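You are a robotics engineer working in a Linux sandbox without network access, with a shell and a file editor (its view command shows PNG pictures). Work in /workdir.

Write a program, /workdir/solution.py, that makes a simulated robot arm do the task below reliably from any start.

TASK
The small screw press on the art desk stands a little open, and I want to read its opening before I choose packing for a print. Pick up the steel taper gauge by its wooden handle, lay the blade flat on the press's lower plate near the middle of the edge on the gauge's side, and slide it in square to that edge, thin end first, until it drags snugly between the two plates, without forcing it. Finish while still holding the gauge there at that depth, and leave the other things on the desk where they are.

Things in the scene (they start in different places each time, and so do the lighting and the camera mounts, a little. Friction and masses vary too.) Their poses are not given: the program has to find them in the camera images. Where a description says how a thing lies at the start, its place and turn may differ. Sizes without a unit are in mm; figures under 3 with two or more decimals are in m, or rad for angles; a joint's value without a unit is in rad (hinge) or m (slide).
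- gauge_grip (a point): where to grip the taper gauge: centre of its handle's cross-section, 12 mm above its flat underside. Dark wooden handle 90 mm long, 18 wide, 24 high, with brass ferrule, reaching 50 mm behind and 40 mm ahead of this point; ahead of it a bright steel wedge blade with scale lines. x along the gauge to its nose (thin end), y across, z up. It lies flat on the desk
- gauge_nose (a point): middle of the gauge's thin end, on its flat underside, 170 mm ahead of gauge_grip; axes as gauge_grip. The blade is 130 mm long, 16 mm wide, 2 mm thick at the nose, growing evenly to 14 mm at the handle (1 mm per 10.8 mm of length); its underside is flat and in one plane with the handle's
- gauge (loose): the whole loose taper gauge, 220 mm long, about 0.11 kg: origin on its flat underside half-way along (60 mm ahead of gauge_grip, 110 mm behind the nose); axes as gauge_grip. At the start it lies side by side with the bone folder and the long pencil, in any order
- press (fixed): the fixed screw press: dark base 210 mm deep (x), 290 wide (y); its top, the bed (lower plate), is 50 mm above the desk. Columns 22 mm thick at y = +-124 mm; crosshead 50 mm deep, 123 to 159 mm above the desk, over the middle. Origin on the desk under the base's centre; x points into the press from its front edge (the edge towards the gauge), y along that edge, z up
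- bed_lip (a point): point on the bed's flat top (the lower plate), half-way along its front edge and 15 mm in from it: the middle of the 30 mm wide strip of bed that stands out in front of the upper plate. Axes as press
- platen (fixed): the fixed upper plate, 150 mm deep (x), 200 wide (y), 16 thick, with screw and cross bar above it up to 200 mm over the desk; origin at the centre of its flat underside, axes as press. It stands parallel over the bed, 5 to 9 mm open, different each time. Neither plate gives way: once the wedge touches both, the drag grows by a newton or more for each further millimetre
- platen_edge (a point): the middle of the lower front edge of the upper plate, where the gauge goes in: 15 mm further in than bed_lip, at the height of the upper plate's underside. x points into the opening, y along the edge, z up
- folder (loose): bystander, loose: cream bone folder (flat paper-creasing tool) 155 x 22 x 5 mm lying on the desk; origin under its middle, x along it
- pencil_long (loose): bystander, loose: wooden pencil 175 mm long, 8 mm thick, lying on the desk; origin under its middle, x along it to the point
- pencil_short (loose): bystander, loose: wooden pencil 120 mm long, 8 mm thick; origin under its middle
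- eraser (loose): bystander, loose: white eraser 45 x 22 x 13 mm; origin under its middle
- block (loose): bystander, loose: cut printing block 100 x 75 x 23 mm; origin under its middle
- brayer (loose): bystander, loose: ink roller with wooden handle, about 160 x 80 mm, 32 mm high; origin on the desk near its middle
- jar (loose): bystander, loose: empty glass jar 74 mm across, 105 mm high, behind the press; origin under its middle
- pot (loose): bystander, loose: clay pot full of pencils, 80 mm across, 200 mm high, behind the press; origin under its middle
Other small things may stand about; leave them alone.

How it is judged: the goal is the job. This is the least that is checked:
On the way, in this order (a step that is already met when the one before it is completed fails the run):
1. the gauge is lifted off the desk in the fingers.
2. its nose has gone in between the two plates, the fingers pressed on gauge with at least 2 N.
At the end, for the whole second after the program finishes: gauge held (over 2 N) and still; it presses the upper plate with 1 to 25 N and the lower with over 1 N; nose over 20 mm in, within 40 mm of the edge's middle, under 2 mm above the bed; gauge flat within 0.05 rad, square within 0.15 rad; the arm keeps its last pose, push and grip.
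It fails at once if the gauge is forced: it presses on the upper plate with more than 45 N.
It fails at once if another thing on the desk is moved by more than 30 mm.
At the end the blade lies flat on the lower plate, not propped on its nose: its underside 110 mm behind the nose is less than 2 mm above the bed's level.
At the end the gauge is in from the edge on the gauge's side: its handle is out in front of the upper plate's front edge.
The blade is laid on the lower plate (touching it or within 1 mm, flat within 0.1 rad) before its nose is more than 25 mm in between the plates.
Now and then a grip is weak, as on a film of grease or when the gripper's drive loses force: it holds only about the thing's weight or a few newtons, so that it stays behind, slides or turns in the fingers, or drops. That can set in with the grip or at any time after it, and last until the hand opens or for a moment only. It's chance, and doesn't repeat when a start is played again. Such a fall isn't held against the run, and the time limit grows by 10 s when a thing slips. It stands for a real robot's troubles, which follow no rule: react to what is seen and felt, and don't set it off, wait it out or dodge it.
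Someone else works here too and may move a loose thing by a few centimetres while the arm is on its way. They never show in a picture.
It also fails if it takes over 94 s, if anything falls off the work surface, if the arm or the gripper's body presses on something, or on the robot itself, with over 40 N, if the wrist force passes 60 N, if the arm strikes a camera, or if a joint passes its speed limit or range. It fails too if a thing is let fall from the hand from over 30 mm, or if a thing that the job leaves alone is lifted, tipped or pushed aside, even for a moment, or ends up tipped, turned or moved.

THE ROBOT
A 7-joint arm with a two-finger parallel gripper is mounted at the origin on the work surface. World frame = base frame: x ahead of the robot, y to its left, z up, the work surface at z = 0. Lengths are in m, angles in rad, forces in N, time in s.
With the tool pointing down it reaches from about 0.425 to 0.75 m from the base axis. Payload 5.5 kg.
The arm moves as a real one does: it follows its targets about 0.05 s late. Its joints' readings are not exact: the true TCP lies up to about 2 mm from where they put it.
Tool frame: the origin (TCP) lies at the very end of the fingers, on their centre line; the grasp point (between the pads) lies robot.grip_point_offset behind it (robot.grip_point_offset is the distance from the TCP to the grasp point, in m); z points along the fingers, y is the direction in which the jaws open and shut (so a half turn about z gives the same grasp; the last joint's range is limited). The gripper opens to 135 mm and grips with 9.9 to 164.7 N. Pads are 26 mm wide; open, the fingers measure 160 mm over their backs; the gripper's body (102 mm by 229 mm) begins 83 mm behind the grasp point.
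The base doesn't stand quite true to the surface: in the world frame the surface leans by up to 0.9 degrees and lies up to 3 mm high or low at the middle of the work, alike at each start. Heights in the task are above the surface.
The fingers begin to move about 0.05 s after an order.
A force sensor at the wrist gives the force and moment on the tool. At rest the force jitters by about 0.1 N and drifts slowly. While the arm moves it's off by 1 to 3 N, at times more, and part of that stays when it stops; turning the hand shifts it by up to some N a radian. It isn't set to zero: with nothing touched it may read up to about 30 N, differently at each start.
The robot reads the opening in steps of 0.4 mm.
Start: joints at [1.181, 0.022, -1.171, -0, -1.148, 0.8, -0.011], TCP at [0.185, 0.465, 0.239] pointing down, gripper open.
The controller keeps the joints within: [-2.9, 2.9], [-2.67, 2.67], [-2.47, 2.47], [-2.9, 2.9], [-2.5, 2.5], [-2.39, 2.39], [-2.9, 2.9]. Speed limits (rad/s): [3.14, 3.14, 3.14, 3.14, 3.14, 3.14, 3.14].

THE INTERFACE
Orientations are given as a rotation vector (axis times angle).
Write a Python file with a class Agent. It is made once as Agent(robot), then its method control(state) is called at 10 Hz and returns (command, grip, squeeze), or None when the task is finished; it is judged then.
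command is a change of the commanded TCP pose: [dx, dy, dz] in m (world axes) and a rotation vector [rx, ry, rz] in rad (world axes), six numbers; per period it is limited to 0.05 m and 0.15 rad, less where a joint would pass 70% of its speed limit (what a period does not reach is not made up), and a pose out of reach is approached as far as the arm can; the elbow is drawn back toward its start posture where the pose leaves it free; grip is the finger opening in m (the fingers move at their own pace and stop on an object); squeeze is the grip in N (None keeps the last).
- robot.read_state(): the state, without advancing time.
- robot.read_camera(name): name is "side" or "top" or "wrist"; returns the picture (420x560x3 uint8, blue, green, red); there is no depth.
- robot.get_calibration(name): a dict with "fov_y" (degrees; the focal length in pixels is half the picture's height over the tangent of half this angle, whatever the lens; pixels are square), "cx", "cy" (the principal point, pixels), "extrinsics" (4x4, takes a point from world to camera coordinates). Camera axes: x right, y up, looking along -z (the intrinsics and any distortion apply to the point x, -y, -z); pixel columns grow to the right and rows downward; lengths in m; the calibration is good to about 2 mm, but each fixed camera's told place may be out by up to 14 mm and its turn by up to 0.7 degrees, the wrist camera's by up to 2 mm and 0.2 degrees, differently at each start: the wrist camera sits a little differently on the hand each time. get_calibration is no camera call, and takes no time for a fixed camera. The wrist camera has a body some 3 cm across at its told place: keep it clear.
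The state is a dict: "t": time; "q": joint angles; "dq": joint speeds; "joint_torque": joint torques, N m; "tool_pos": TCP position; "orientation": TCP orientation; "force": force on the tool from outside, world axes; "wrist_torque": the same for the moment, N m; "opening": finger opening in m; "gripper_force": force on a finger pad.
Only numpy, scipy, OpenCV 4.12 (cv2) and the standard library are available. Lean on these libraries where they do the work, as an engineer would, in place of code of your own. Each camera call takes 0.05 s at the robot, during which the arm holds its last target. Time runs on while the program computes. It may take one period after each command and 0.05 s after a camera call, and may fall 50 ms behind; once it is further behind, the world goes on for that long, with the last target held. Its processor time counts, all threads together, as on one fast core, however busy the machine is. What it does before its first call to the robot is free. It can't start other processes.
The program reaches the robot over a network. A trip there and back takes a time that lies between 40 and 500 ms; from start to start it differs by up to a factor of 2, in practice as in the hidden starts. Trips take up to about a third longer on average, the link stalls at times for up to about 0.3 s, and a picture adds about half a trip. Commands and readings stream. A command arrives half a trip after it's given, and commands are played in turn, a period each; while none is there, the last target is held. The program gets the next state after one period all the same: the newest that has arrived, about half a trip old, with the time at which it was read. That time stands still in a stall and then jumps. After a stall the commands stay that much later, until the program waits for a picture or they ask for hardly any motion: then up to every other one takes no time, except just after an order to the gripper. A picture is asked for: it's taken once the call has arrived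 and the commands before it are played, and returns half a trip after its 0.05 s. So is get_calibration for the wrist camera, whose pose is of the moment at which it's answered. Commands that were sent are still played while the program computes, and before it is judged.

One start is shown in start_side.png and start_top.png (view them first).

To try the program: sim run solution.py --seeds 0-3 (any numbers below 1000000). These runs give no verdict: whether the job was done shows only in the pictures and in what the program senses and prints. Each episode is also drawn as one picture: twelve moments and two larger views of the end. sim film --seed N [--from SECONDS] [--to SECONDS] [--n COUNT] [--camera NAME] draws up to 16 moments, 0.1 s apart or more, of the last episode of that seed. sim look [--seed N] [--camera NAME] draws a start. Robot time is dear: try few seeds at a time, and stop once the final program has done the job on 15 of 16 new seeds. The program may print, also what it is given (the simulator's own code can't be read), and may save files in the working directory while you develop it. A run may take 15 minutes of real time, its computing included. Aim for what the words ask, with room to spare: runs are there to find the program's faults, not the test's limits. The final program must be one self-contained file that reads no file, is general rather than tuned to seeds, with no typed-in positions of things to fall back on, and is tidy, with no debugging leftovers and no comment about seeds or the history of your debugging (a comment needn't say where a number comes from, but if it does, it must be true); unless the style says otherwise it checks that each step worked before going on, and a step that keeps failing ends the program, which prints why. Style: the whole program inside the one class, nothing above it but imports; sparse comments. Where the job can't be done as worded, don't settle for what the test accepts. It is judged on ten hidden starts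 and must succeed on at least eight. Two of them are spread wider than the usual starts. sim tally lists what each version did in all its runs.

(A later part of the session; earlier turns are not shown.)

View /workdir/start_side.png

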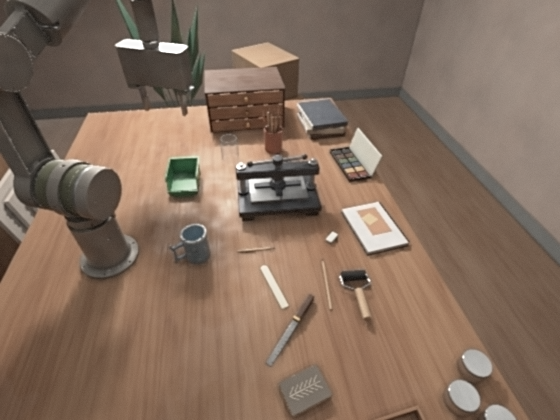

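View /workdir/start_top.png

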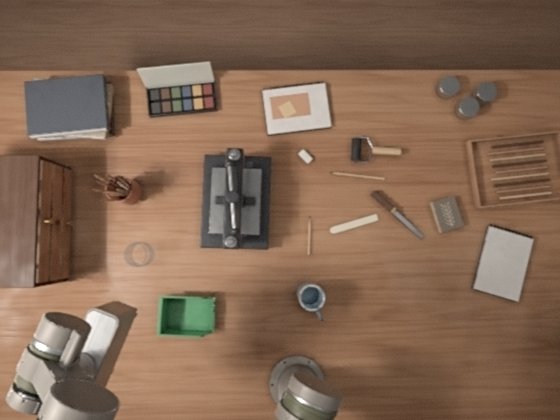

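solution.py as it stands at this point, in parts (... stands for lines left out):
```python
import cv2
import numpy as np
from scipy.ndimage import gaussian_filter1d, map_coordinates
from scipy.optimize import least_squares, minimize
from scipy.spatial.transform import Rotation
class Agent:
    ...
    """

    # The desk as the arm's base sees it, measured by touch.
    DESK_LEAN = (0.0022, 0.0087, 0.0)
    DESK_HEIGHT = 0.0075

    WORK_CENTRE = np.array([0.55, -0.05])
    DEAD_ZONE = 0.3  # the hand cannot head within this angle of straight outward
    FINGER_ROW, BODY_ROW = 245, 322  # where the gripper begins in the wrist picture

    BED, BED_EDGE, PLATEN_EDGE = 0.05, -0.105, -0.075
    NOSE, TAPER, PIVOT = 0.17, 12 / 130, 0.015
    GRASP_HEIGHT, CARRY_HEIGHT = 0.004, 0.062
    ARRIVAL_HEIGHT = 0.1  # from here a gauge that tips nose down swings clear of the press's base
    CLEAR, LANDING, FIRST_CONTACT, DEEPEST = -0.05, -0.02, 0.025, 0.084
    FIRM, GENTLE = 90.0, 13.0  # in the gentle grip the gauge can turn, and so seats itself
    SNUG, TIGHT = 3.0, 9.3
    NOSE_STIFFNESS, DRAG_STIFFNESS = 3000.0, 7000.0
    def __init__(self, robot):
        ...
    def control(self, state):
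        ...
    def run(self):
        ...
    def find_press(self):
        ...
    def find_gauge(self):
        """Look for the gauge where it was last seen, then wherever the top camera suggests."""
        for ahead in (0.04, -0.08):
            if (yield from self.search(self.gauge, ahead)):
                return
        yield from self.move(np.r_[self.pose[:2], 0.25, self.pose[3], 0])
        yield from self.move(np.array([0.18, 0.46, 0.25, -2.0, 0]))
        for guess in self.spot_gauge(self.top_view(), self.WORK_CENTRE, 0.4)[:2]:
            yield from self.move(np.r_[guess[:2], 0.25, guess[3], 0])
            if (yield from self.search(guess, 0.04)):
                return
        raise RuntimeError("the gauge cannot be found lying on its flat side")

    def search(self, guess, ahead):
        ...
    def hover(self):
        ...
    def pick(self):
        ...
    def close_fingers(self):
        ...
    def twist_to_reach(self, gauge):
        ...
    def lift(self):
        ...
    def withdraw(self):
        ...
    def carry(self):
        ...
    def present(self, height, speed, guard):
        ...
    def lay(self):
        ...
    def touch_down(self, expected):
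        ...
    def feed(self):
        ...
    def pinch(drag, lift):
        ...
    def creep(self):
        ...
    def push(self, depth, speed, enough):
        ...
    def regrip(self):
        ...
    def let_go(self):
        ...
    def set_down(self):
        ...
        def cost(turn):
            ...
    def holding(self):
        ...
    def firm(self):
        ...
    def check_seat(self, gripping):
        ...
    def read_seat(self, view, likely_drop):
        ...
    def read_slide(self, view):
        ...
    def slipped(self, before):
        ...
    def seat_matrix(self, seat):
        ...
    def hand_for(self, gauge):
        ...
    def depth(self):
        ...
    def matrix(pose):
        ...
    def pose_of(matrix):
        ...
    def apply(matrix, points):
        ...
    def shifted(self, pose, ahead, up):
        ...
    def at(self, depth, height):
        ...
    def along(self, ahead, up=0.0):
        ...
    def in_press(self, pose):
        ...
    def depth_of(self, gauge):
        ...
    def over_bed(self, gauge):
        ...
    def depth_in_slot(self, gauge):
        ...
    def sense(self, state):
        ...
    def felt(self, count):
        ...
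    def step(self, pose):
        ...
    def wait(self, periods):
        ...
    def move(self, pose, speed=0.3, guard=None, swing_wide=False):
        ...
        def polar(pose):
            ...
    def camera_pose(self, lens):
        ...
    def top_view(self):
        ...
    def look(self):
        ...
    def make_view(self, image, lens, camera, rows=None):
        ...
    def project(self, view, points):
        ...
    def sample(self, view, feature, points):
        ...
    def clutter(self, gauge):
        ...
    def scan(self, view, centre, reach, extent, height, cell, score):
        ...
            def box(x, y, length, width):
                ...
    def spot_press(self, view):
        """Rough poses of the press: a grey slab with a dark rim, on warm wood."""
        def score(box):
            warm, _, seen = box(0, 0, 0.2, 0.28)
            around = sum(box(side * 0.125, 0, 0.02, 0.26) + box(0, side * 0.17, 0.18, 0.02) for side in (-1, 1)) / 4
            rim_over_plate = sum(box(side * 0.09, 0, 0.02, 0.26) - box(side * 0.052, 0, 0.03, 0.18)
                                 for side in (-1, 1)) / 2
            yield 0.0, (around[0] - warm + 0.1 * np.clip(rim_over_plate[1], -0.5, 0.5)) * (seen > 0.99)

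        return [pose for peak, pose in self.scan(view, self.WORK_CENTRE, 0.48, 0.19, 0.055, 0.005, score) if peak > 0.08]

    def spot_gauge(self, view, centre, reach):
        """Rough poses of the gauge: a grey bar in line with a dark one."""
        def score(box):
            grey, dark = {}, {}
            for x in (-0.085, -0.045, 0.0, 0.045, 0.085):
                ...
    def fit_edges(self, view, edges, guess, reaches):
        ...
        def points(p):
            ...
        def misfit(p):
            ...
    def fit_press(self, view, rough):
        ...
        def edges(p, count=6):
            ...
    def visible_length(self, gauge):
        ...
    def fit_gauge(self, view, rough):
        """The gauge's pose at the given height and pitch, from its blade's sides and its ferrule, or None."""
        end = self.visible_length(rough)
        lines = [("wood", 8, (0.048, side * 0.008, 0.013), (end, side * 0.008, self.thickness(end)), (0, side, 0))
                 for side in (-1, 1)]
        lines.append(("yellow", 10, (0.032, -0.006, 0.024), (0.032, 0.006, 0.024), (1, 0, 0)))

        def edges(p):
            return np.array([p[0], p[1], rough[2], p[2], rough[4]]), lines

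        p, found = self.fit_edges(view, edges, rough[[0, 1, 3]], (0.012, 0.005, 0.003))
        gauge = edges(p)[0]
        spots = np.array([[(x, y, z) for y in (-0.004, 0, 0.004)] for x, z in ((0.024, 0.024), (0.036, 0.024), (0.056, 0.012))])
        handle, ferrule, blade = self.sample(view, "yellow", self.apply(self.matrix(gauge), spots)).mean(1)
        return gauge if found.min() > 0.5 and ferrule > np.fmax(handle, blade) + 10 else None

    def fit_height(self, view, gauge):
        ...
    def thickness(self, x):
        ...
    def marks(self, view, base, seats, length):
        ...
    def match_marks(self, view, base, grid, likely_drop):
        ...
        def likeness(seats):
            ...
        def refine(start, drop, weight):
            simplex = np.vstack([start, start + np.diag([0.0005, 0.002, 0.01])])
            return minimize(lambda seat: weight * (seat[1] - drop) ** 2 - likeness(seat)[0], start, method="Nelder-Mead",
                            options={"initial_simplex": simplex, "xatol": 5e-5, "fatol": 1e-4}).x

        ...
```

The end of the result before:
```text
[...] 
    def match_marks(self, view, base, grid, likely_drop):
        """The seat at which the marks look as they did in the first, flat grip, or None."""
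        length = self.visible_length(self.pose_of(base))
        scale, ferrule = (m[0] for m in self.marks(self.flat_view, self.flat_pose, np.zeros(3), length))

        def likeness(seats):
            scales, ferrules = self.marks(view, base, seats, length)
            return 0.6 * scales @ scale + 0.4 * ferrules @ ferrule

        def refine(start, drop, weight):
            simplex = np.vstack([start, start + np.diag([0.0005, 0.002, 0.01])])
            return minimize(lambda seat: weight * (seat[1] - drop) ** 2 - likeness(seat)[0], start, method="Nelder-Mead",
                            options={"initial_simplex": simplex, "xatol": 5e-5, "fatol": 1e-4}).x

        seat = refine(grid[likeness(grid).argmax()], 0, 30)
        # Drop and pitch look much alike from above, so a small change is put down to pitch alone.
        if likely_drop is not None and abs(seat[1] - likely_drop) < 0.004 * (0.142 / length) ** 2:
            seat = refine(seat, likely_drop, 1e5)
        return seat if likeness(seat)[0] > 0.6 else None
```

```bash
cd /workdir && python3 - <<'E'
s=open('solution.py').read()
def rep(a,b):
    global s
    assert s.count(a)==1,a
    s=s.replace(a,b)
rep("""        return [pose for peak, pose in self.scan(view, self.WORK_CENTRE, 0.48, 0.19, 0.055, 0.005, score) if peak > 0.08]
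""","""        found = self.scan(view, self.WORK_CENTRE, 0.48, 0.19, 0.055, 0.005, score)
        return [pose for peak, pose in found if peak > 0.08]
""")
rep("""        spots = np.array([[(x, y, z) for y in (-0.004, 0, 0.004)] for x, z in ((0.024, 0.024), (0.036, 0.024), (0.056, 0.012))])
""","""        spots = np.array([[(x, y, z) for y in (-0.004, 0, 0.004)]
                          for x, z in ((0.024, 0.024), (0.036, 0.024), (0.056, 0.012))])
""")
rep("""            return minimize(lambda seat: weight * (seat[1] - drop) ** 2 - likeness(seat)[0], start, method="Nelder-Mead",
                            options={"initial_simplex": simplex, "xatol": 5e-5, "fatol": 1e-4}).x
""","""            return minimize(lambda seat: weight * (seat[1] - drop) ** 2 - likeness(seat)[0], start,
                            method="Nelder-Mead", options={"initial_simplex": simplex, "xatol": 5e-5, "fatol": 1e-4}).x
""")
rep("""np.array([0.18, 0.46, 0.25, -2.0, 0]))""","""self.PARKED)""")
rep("""    DEAD_ZONE = 0.3""","""    PARKED = np.array([0.18, 0.46, 0.25, -2.0, 0])  # keeps the arm out of the top camera's way
    DEAD_ZONE = 0.3""")
open('solution.py','w').write(s)
E
awk 'length>120{print FILENAME": "FNR}' solution.py; sim run solution.py --seeds 100-103
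```

```text
seed 100: ran (58.73 s, 1.05 s of it while the program computed)
  peaks (forces smoothed over 0.04 s; joint_speed as a share of its limit): {'wrist_N': 20.77, 'joint_speed': 0.29}
  printed:
    Snug 71 mm in (drag 5.9 N, lift -0.2 N): the press is about 8.5 mm open.
seed 101: ran (57.15 s, 1.05 s of it while the program computed)
  peaks (forces smoothed over 0.04 s; joint_speed as a share of its limit): {'wrist_N': 9.96, 'joint_speed': 0.24}
  printed:
    At 12 s: the fingers closed with only 3 N.
    Snug 72 mm in (drag 5.4 N, lift -4.6 N): the press is about 8.6 mm open.
seed 102: ran (70.98 s, 1.08 s of it while the program computed)
  peaks (forces smoothed over 0.04 s; joint_speed as a share of its limit): {'wrist_N': 14.83, 'joint_speed': 0.27}; upsets: ['gauge was moved 26 mm at 7.7 s']
  printed:
    At 63 s: the grip gave way on the wedged gauge; gripping it again.
    Snug 76 mm in (drag 5.9 N, lift 2.9 N): the press is about 9.0 mm open.
seed 103: ran (54.97 s, 1.27 s of it while the program computed)
  peaks (forces smoothed over 0.04 s; joint_speed as a share of its limit): {'wrist_N': 12.48, 'joint_speed': 0.41}; upsets: ['gauge was moved 18 mm at 7.6 s']
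  printed:
    Snug 47 mm in (drag 4.3 N, lift 0.8 N): the press is about 6.4 mm open.
seed 100 drawn, picture: /workdir/pics/film_39_100.png
seed 101 drawn, picture: /workdir/pics/film_39_101.png
seed 102 drawn, picture: /workdir/pics/film_39_102.png
seed 103 drawn, picture: /workdir/pics/film_39_103.png
4 run
```

View /workdir/pics/film_39_100.png

View /workdir/pics/film_39_101.png

View /workdir/pics/film_39_102.png

View /workdir/pics/film_39_103.png

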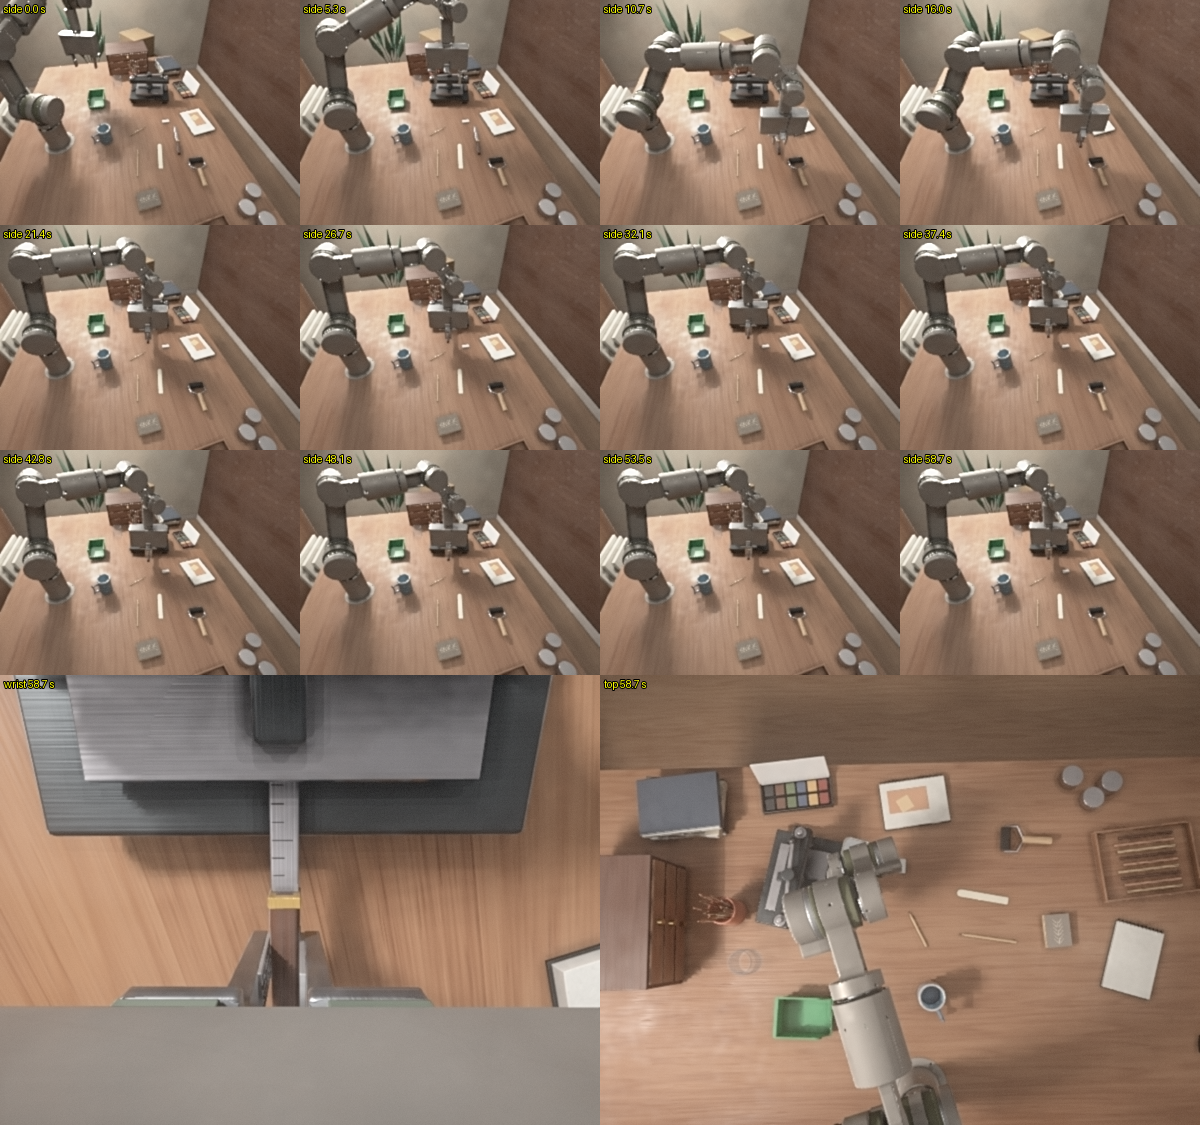

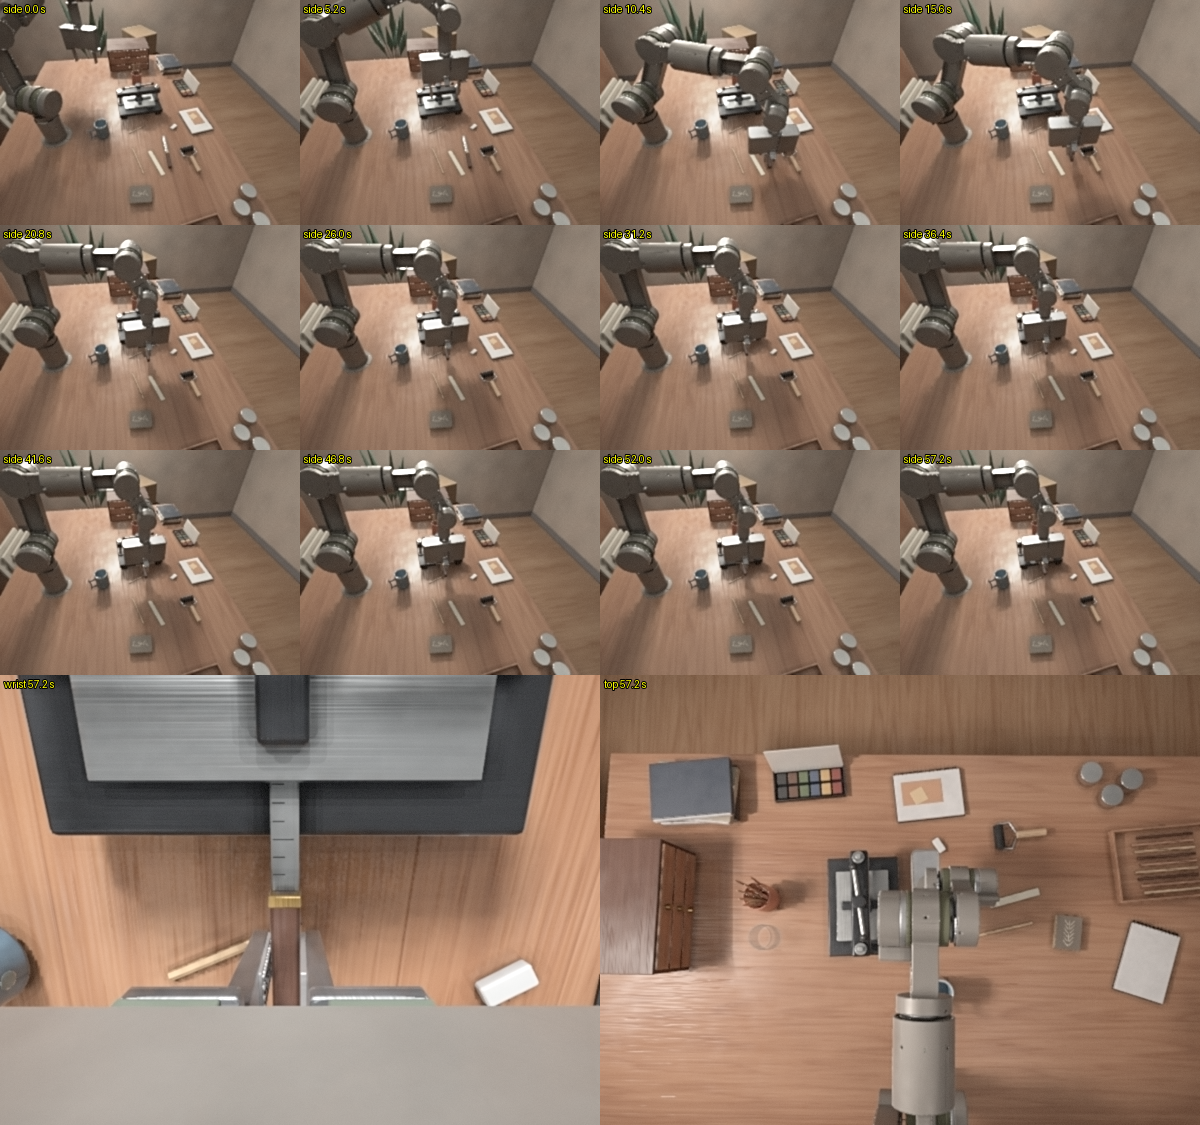

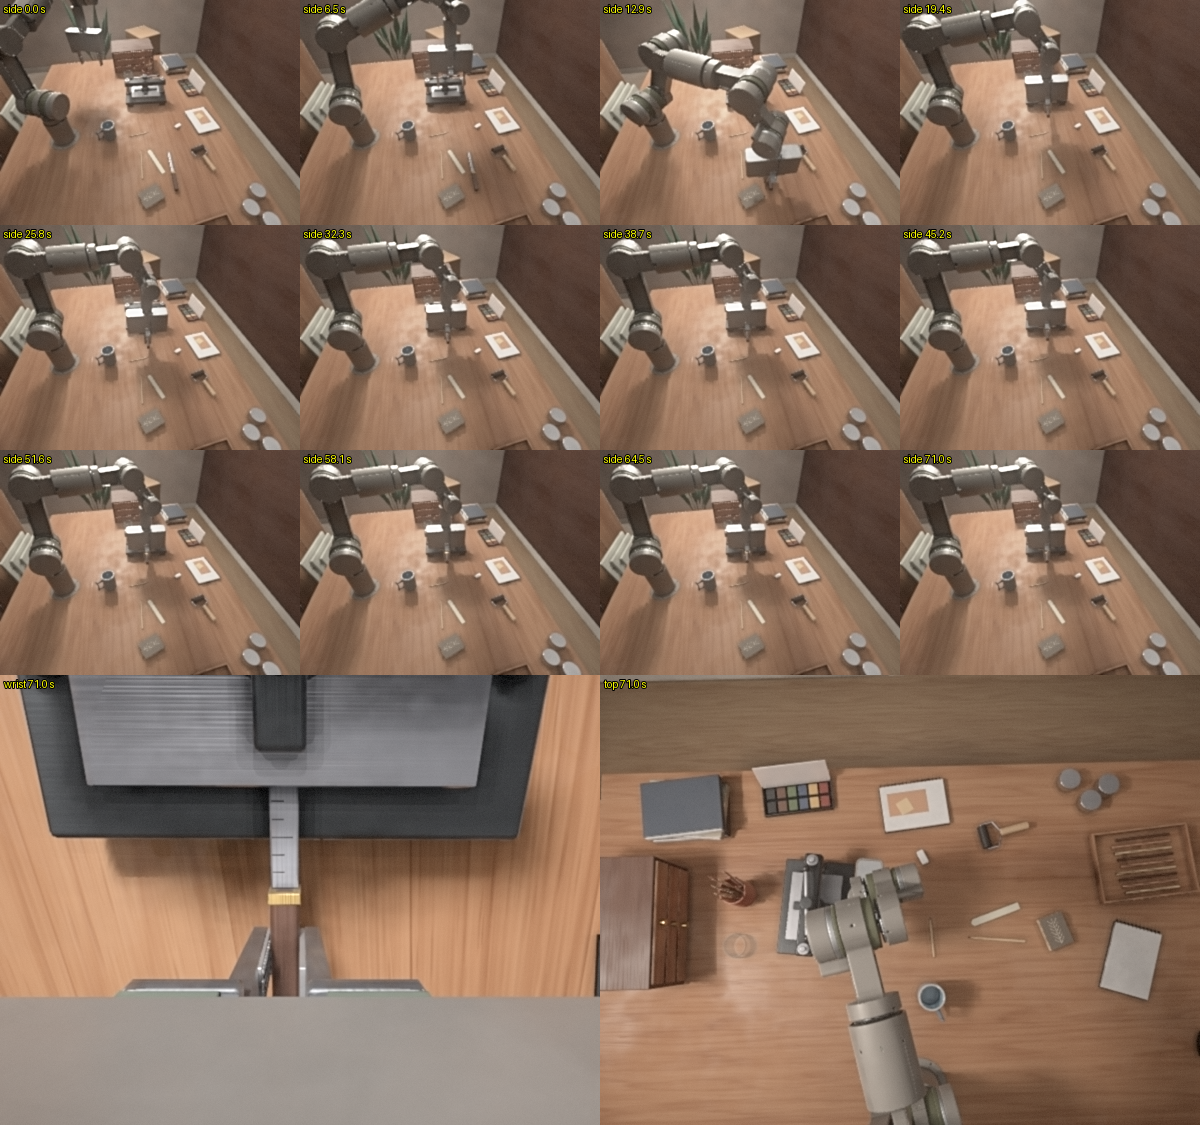

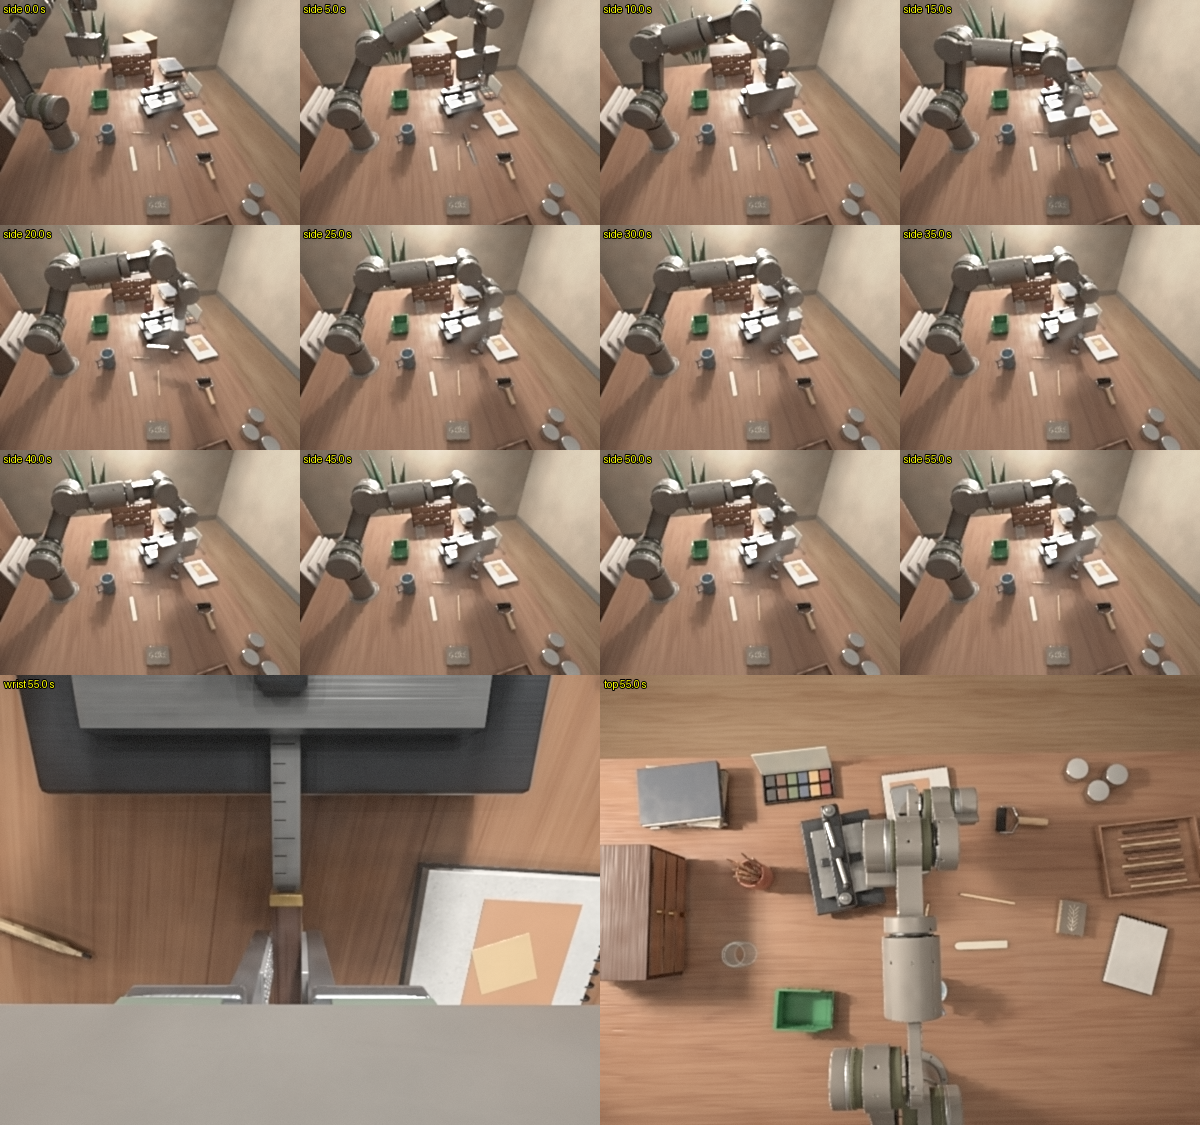

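```bash
cd /workdir && sim run solution.py --seeds 104-107
```

```text
seed 104: ran (58.06 s, 1.07 s of it while the program computed)
  peaks (forces smoothed over 0.04 s; joint_speed as a share of its limit): {'wrist_N': 5.27, 'joint_speed': 0.27}
  printed:
    At 12 s: the fingers closed with only 42 N.
    At 51 s: the grip gave way on the wedged gauge; gripping it again.
    Snug 61 mm in (drag 3.7 N, lift 1.3 N): the press is about 7.7 mm open.
seed 105: ran (61.04 s, 1.01 s of it while the program computed)
  peaks (forces smoothed over 0.04 s; joint_speed as a share of its limit): {'wrist_N': 6.38, 'joint_speed': 0.44}; upsets: ['gauge was moved 29 mm at 7.7 s']
  printed:
    Snug 74 mm in (drag 6.1 N, lift 2.8 N): the press is about 8.8 mm open.
seed 106: ran (54.28 s, 1.07 s of it while the program computed)
  peaks (forces smoothed over 0.04 s; joint_speed as a share of its limit): {'wrist_N': 13.21, 'joint_speed': 0.43}
  printed:
    Snug 49 mm in (drag 4.4 N, lift 1.2 N): the press is about 6.6 mm open.
seed 107: ran (52.7 s, 0.98 s of it while the program computed)
  peaks (forces smoothed over 0.04 s; joint_speed as a share of its limit): {'wrist_N': 21.28, 'joint_speed': 0.41}
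  printed:
    Snug 54 mm in (drag 4.2 N, lift 2.2 N): the press is about 6.9 mm open.
seed 104 drawn, picture: /workdir/pics/film_43_104.png
seed 105 drawn, picture: /workdir/pics/film_43_105.png
seed 106 drawn, picture: /workdir/pics/film_43_106.png
seed 107 drawn, picture: /workdir/pics/film_43_107.png
4 run
```

View /workdir/pics/film_43_104.png

View /workdir/pics/film_43_105.png

View /workdir/pics/film_43_106.png

View /workdir/pics/film_43_107.png

```bash
cd /workdir && cat wrap.txt tr.py
```

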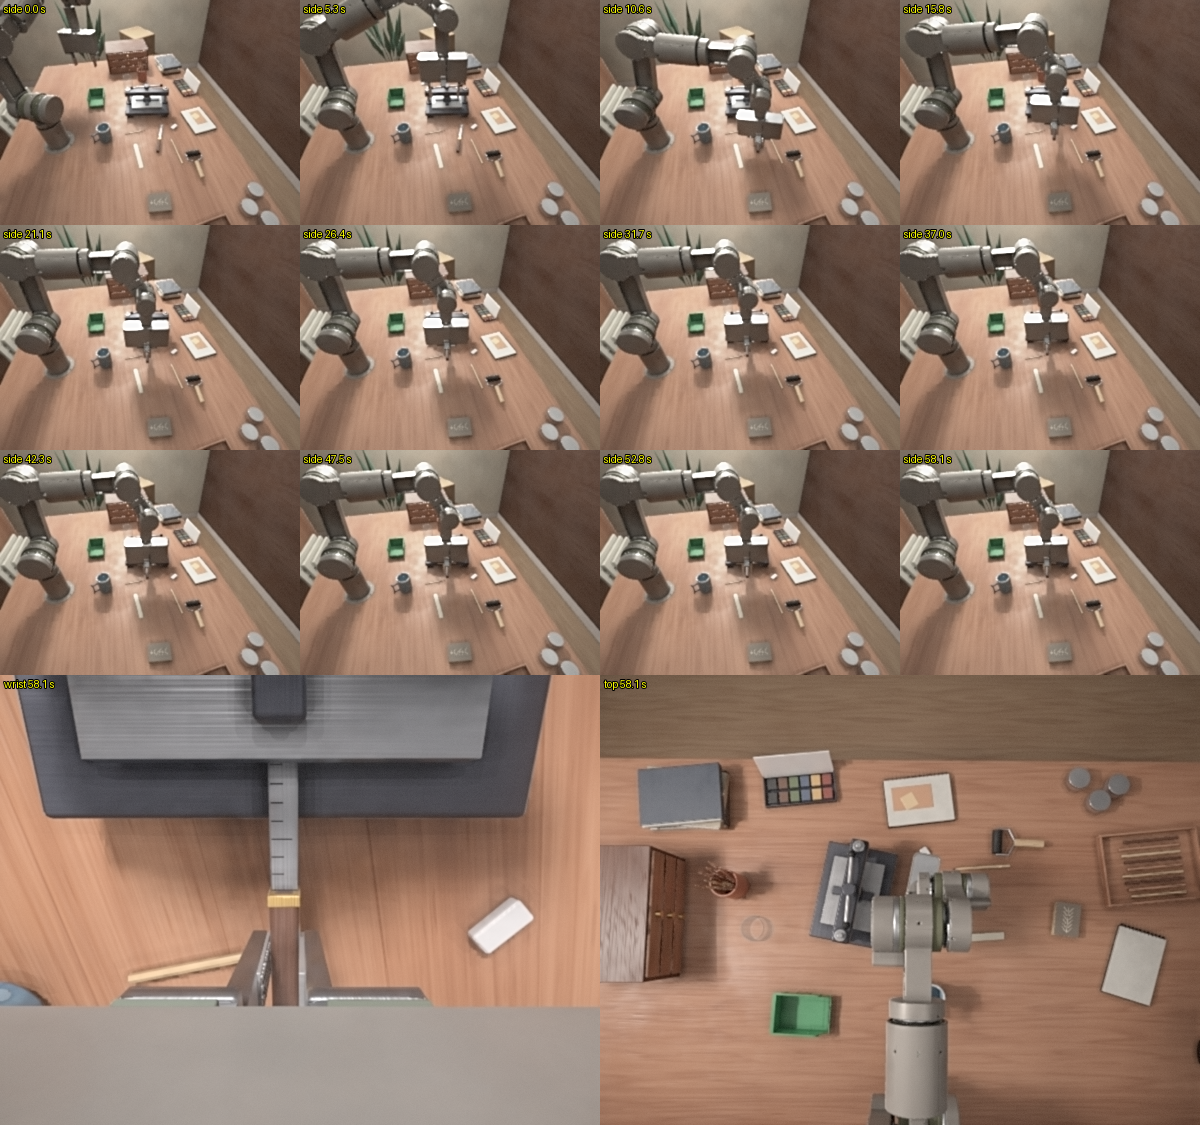

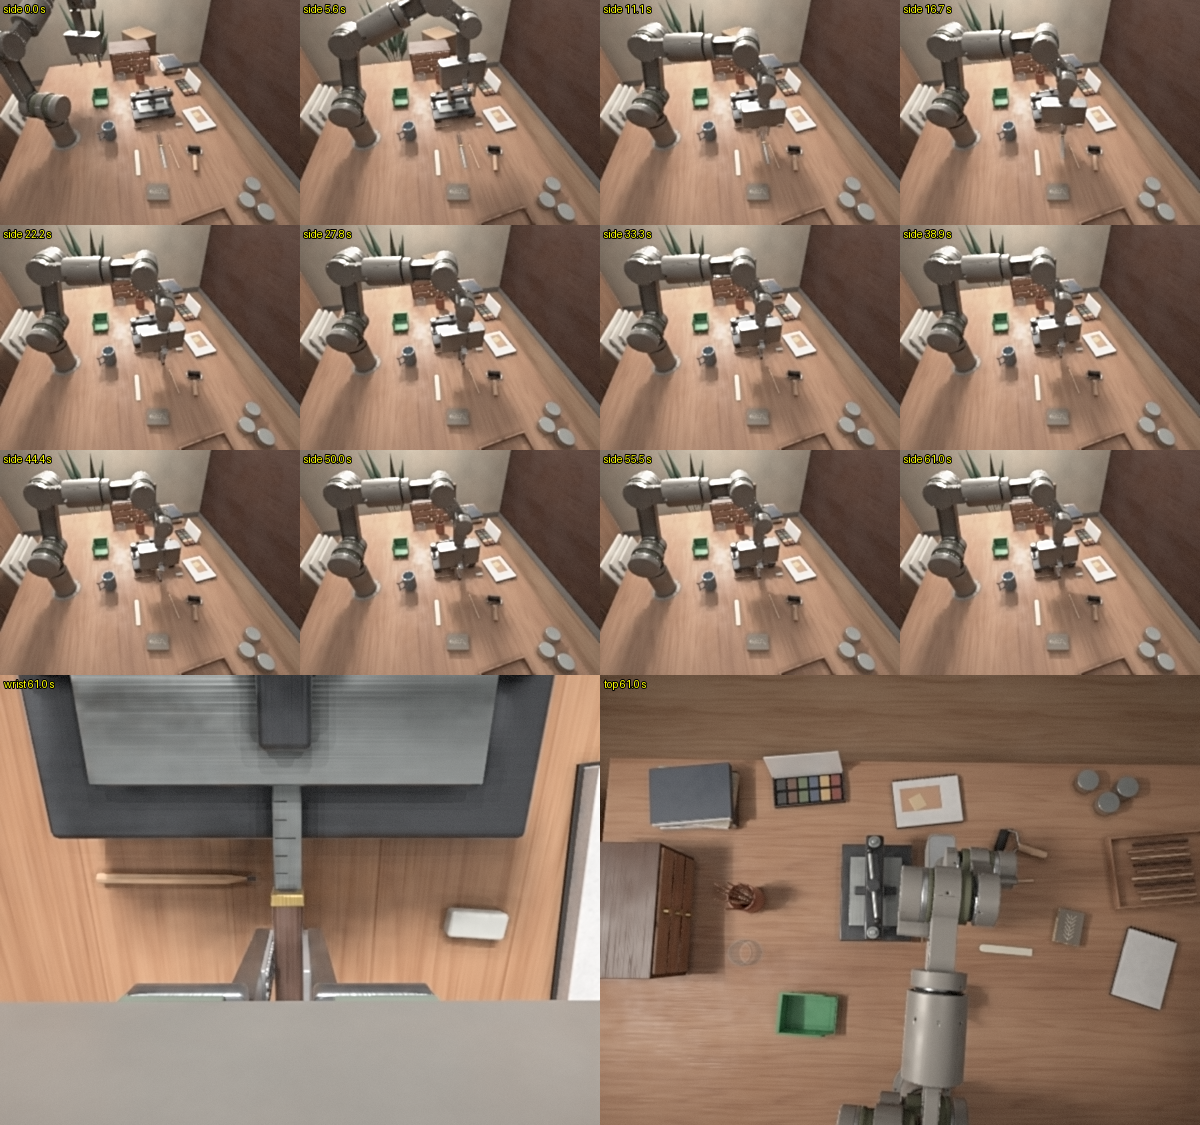

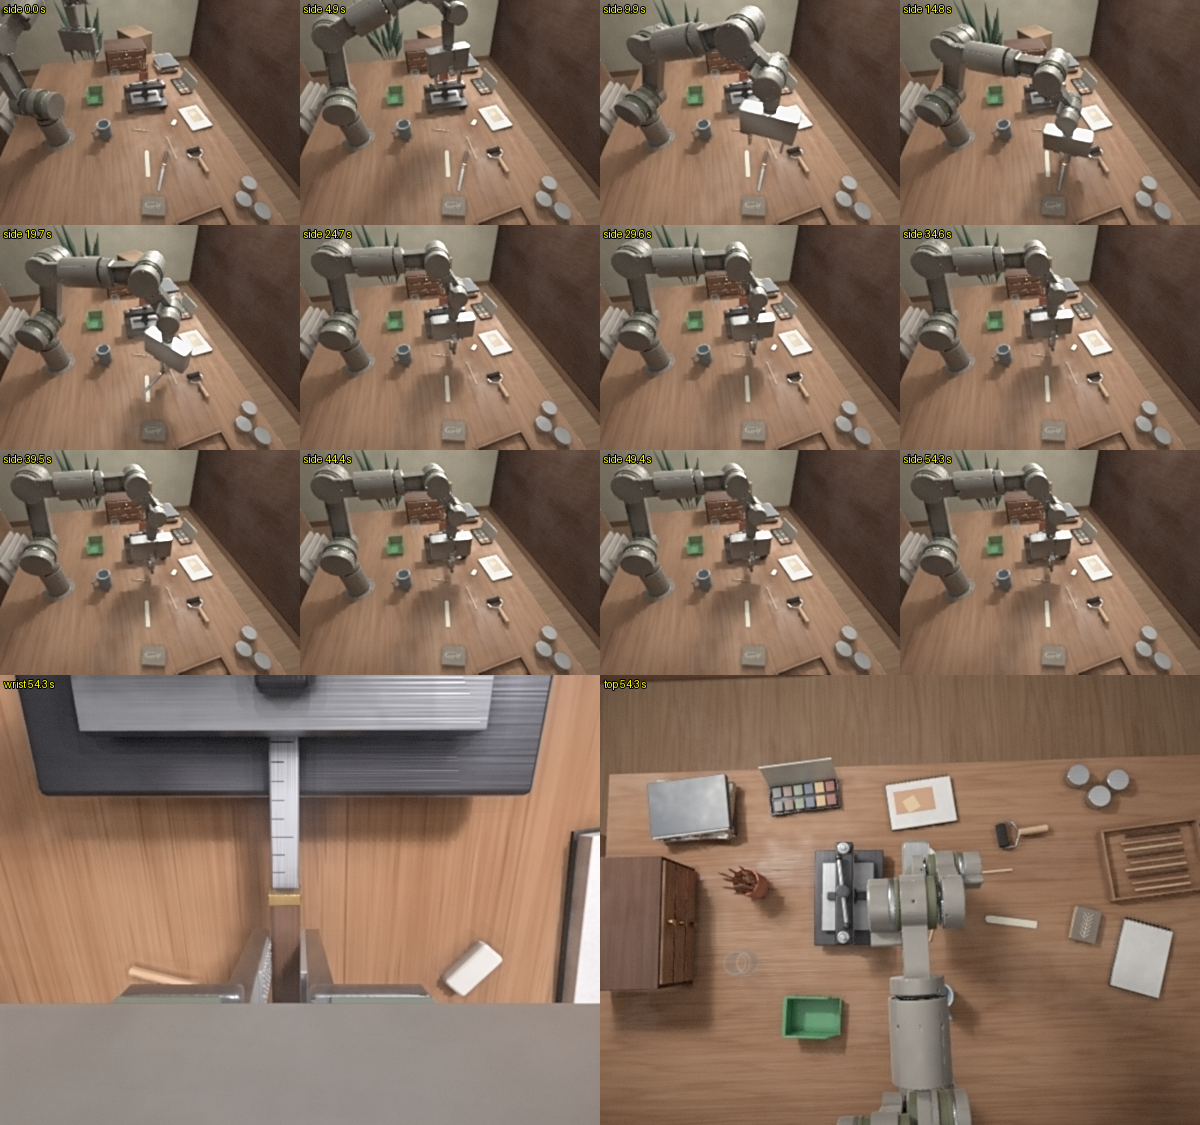

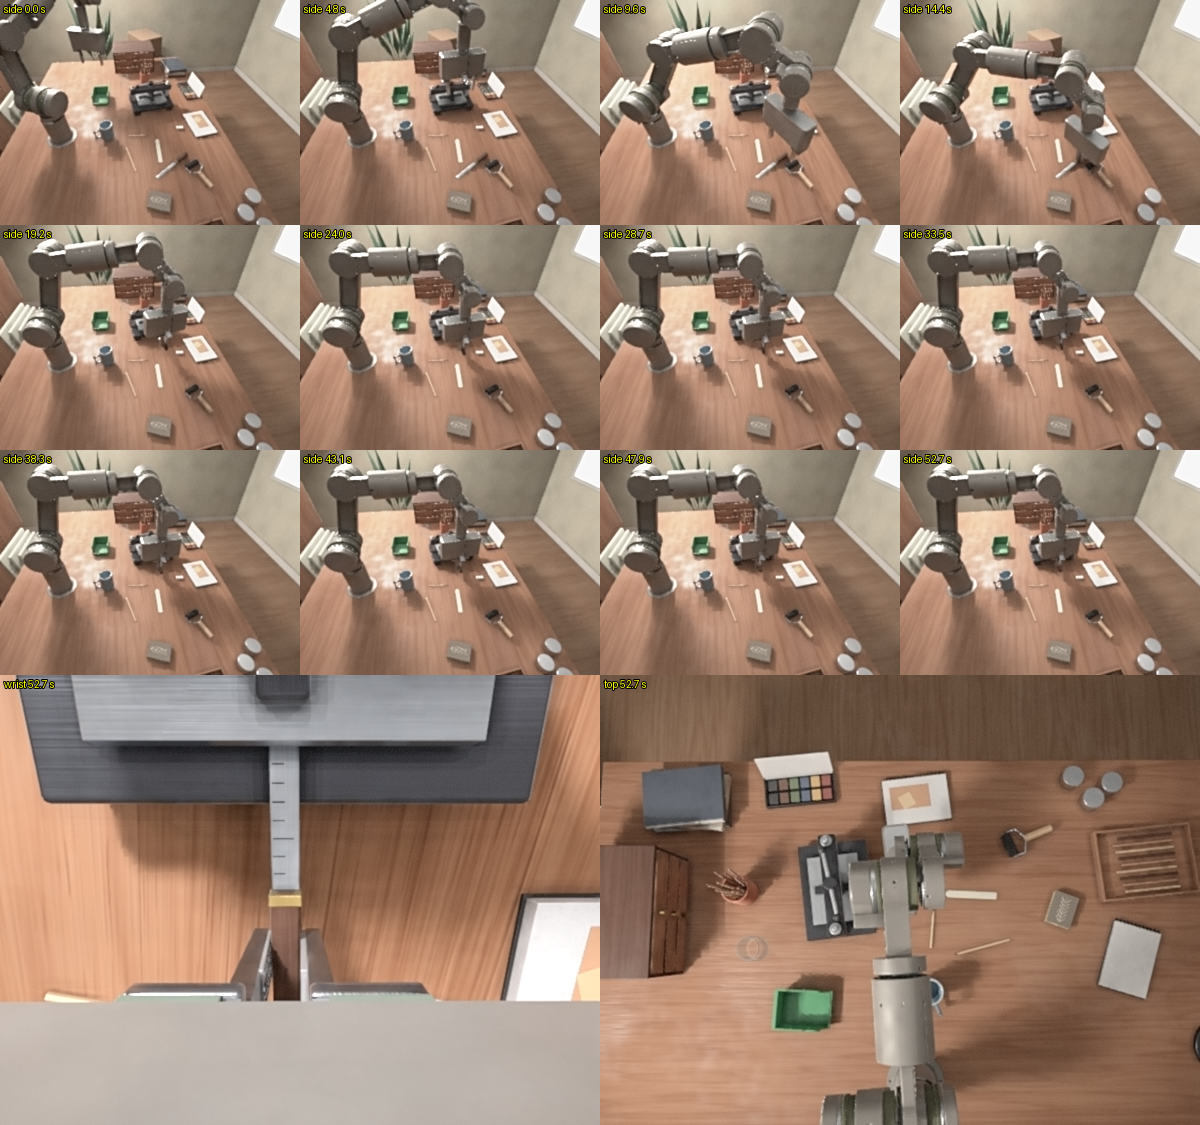

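```text


import pickle, time
np.set_printoptions(precision=4, suppress=True, linewidth=170)
Base = Agent
class Agent(Base):
    dlog = None
    def control(self, state):
        if self.dlog is None: self.dlog, self.pics, self.zeros = [], [], []
        try:
            out = super().control(state)
        except Exception:
            import traceback; print(traceback.format_exc()); out = None
        out = self.inject(out)
        self.dlog.append((state, self.readings[-1], self.pose.copy(), self.pose_of(self.hand), getattr(self, "zero", None)))
        if out is None or (state['t'] > 92.5 and not hasattr(self, 'saved')):
            self.saved = 1
            name = "d/run_%d.pkl" % (time.time() * 100 % 1e8); print(name)
            pickle.dump(dict(log=self.dlog, pics=self.pics, press=getattr(self, "press", None)), open(name, "wb"))
        return out
    def inject(self, out): return out
    def make_view(self, image, lens, camera, rows=None):
        self.pics.append((image, (lens, camera, rows), self.state, self.hand))
        return super().make_view(image, lens, camera, rows)
    def fit_edges(self, view, edges, guess, reaches):
        r = super().fit_edges(view, edges, guess, reaches)
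        if len(reaches) == 3 or reaches[0] < .01: print("  %.1f fit" % self.state["t"], r[0], r[1].round(1))
        return r
    def match_marks(self, *a):
        r = super().match_marks(*a)
        print("  %.1f seat" % self.state["t"], None if r is None else (r * 1e3).round(1), getattr(self, "dbg_seat", [0, 0])[1].__round__(2), "grip %.0f" % self.state["gripper_force"],
              "" if not hasattr(self, "zero") else "felt %s depth %.1f" % (self.felt(1)[0].round(2)[:3], self.depth() * 1e3))
        return r
    def lay(self):
        r = yield from super().lay()
        print("  %.1f laid at" % self.state["t"], round(1e3 * (self.level - self.hand_for(self.at(0, self.BED))[2]), 2), "offset %.2f" % (1e3*np.median(self.height_errors))) if not r else 0
        return r
import pickle,sys,numpy as np
d=pickle.load(open(sys.argv[1],'rb'));k=int(sys.argv[2]);t0,t1=map(float,sys.argv[3:5]);pr=d['press'];c,s=np.cos(pr[3]),np.sin(pr[3]);R=np.array([[c,s,0],[-s,c,0],[0,0,1]])
L=[l for l in d['log'] if t0<l[0]['t']<t1]
print('t  depth(cmd) z(cmd) y pitch(cmd) | drag Fy Fz | Mtcp Mraw | grip')
for l in L[::k]:
    w=l[1]-(l[4] if l[4] is not None else L[0][1]);F=R@w[:3];M=R@w[3:6];p=R@(l[3][:3]-[pr[0],pr[1],0]);q=R@(l[2][:3]-[pr[0],pr[1],0])
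    print('%5.2f  %6.2f (%6.2f) %6.2f (%6.2f) %5.1f %5.1f(%5.1f) | %5.2f %5.2f %5.2f | %6.3f %6.3f | %3.0f %.1f'%(l[0]['t'],p[0]*1e3+245,q[0]*1e3+245,p[2]*1e3,q[2]*1e3,p[1]*1e3,l[3][4]*1e3,l[2][4]*1e3,-F[0],F[1],F[2],M[1]+.265*F[0],M[1],l[0]['gripper_force'],l[0]['opening']*1e3))
```

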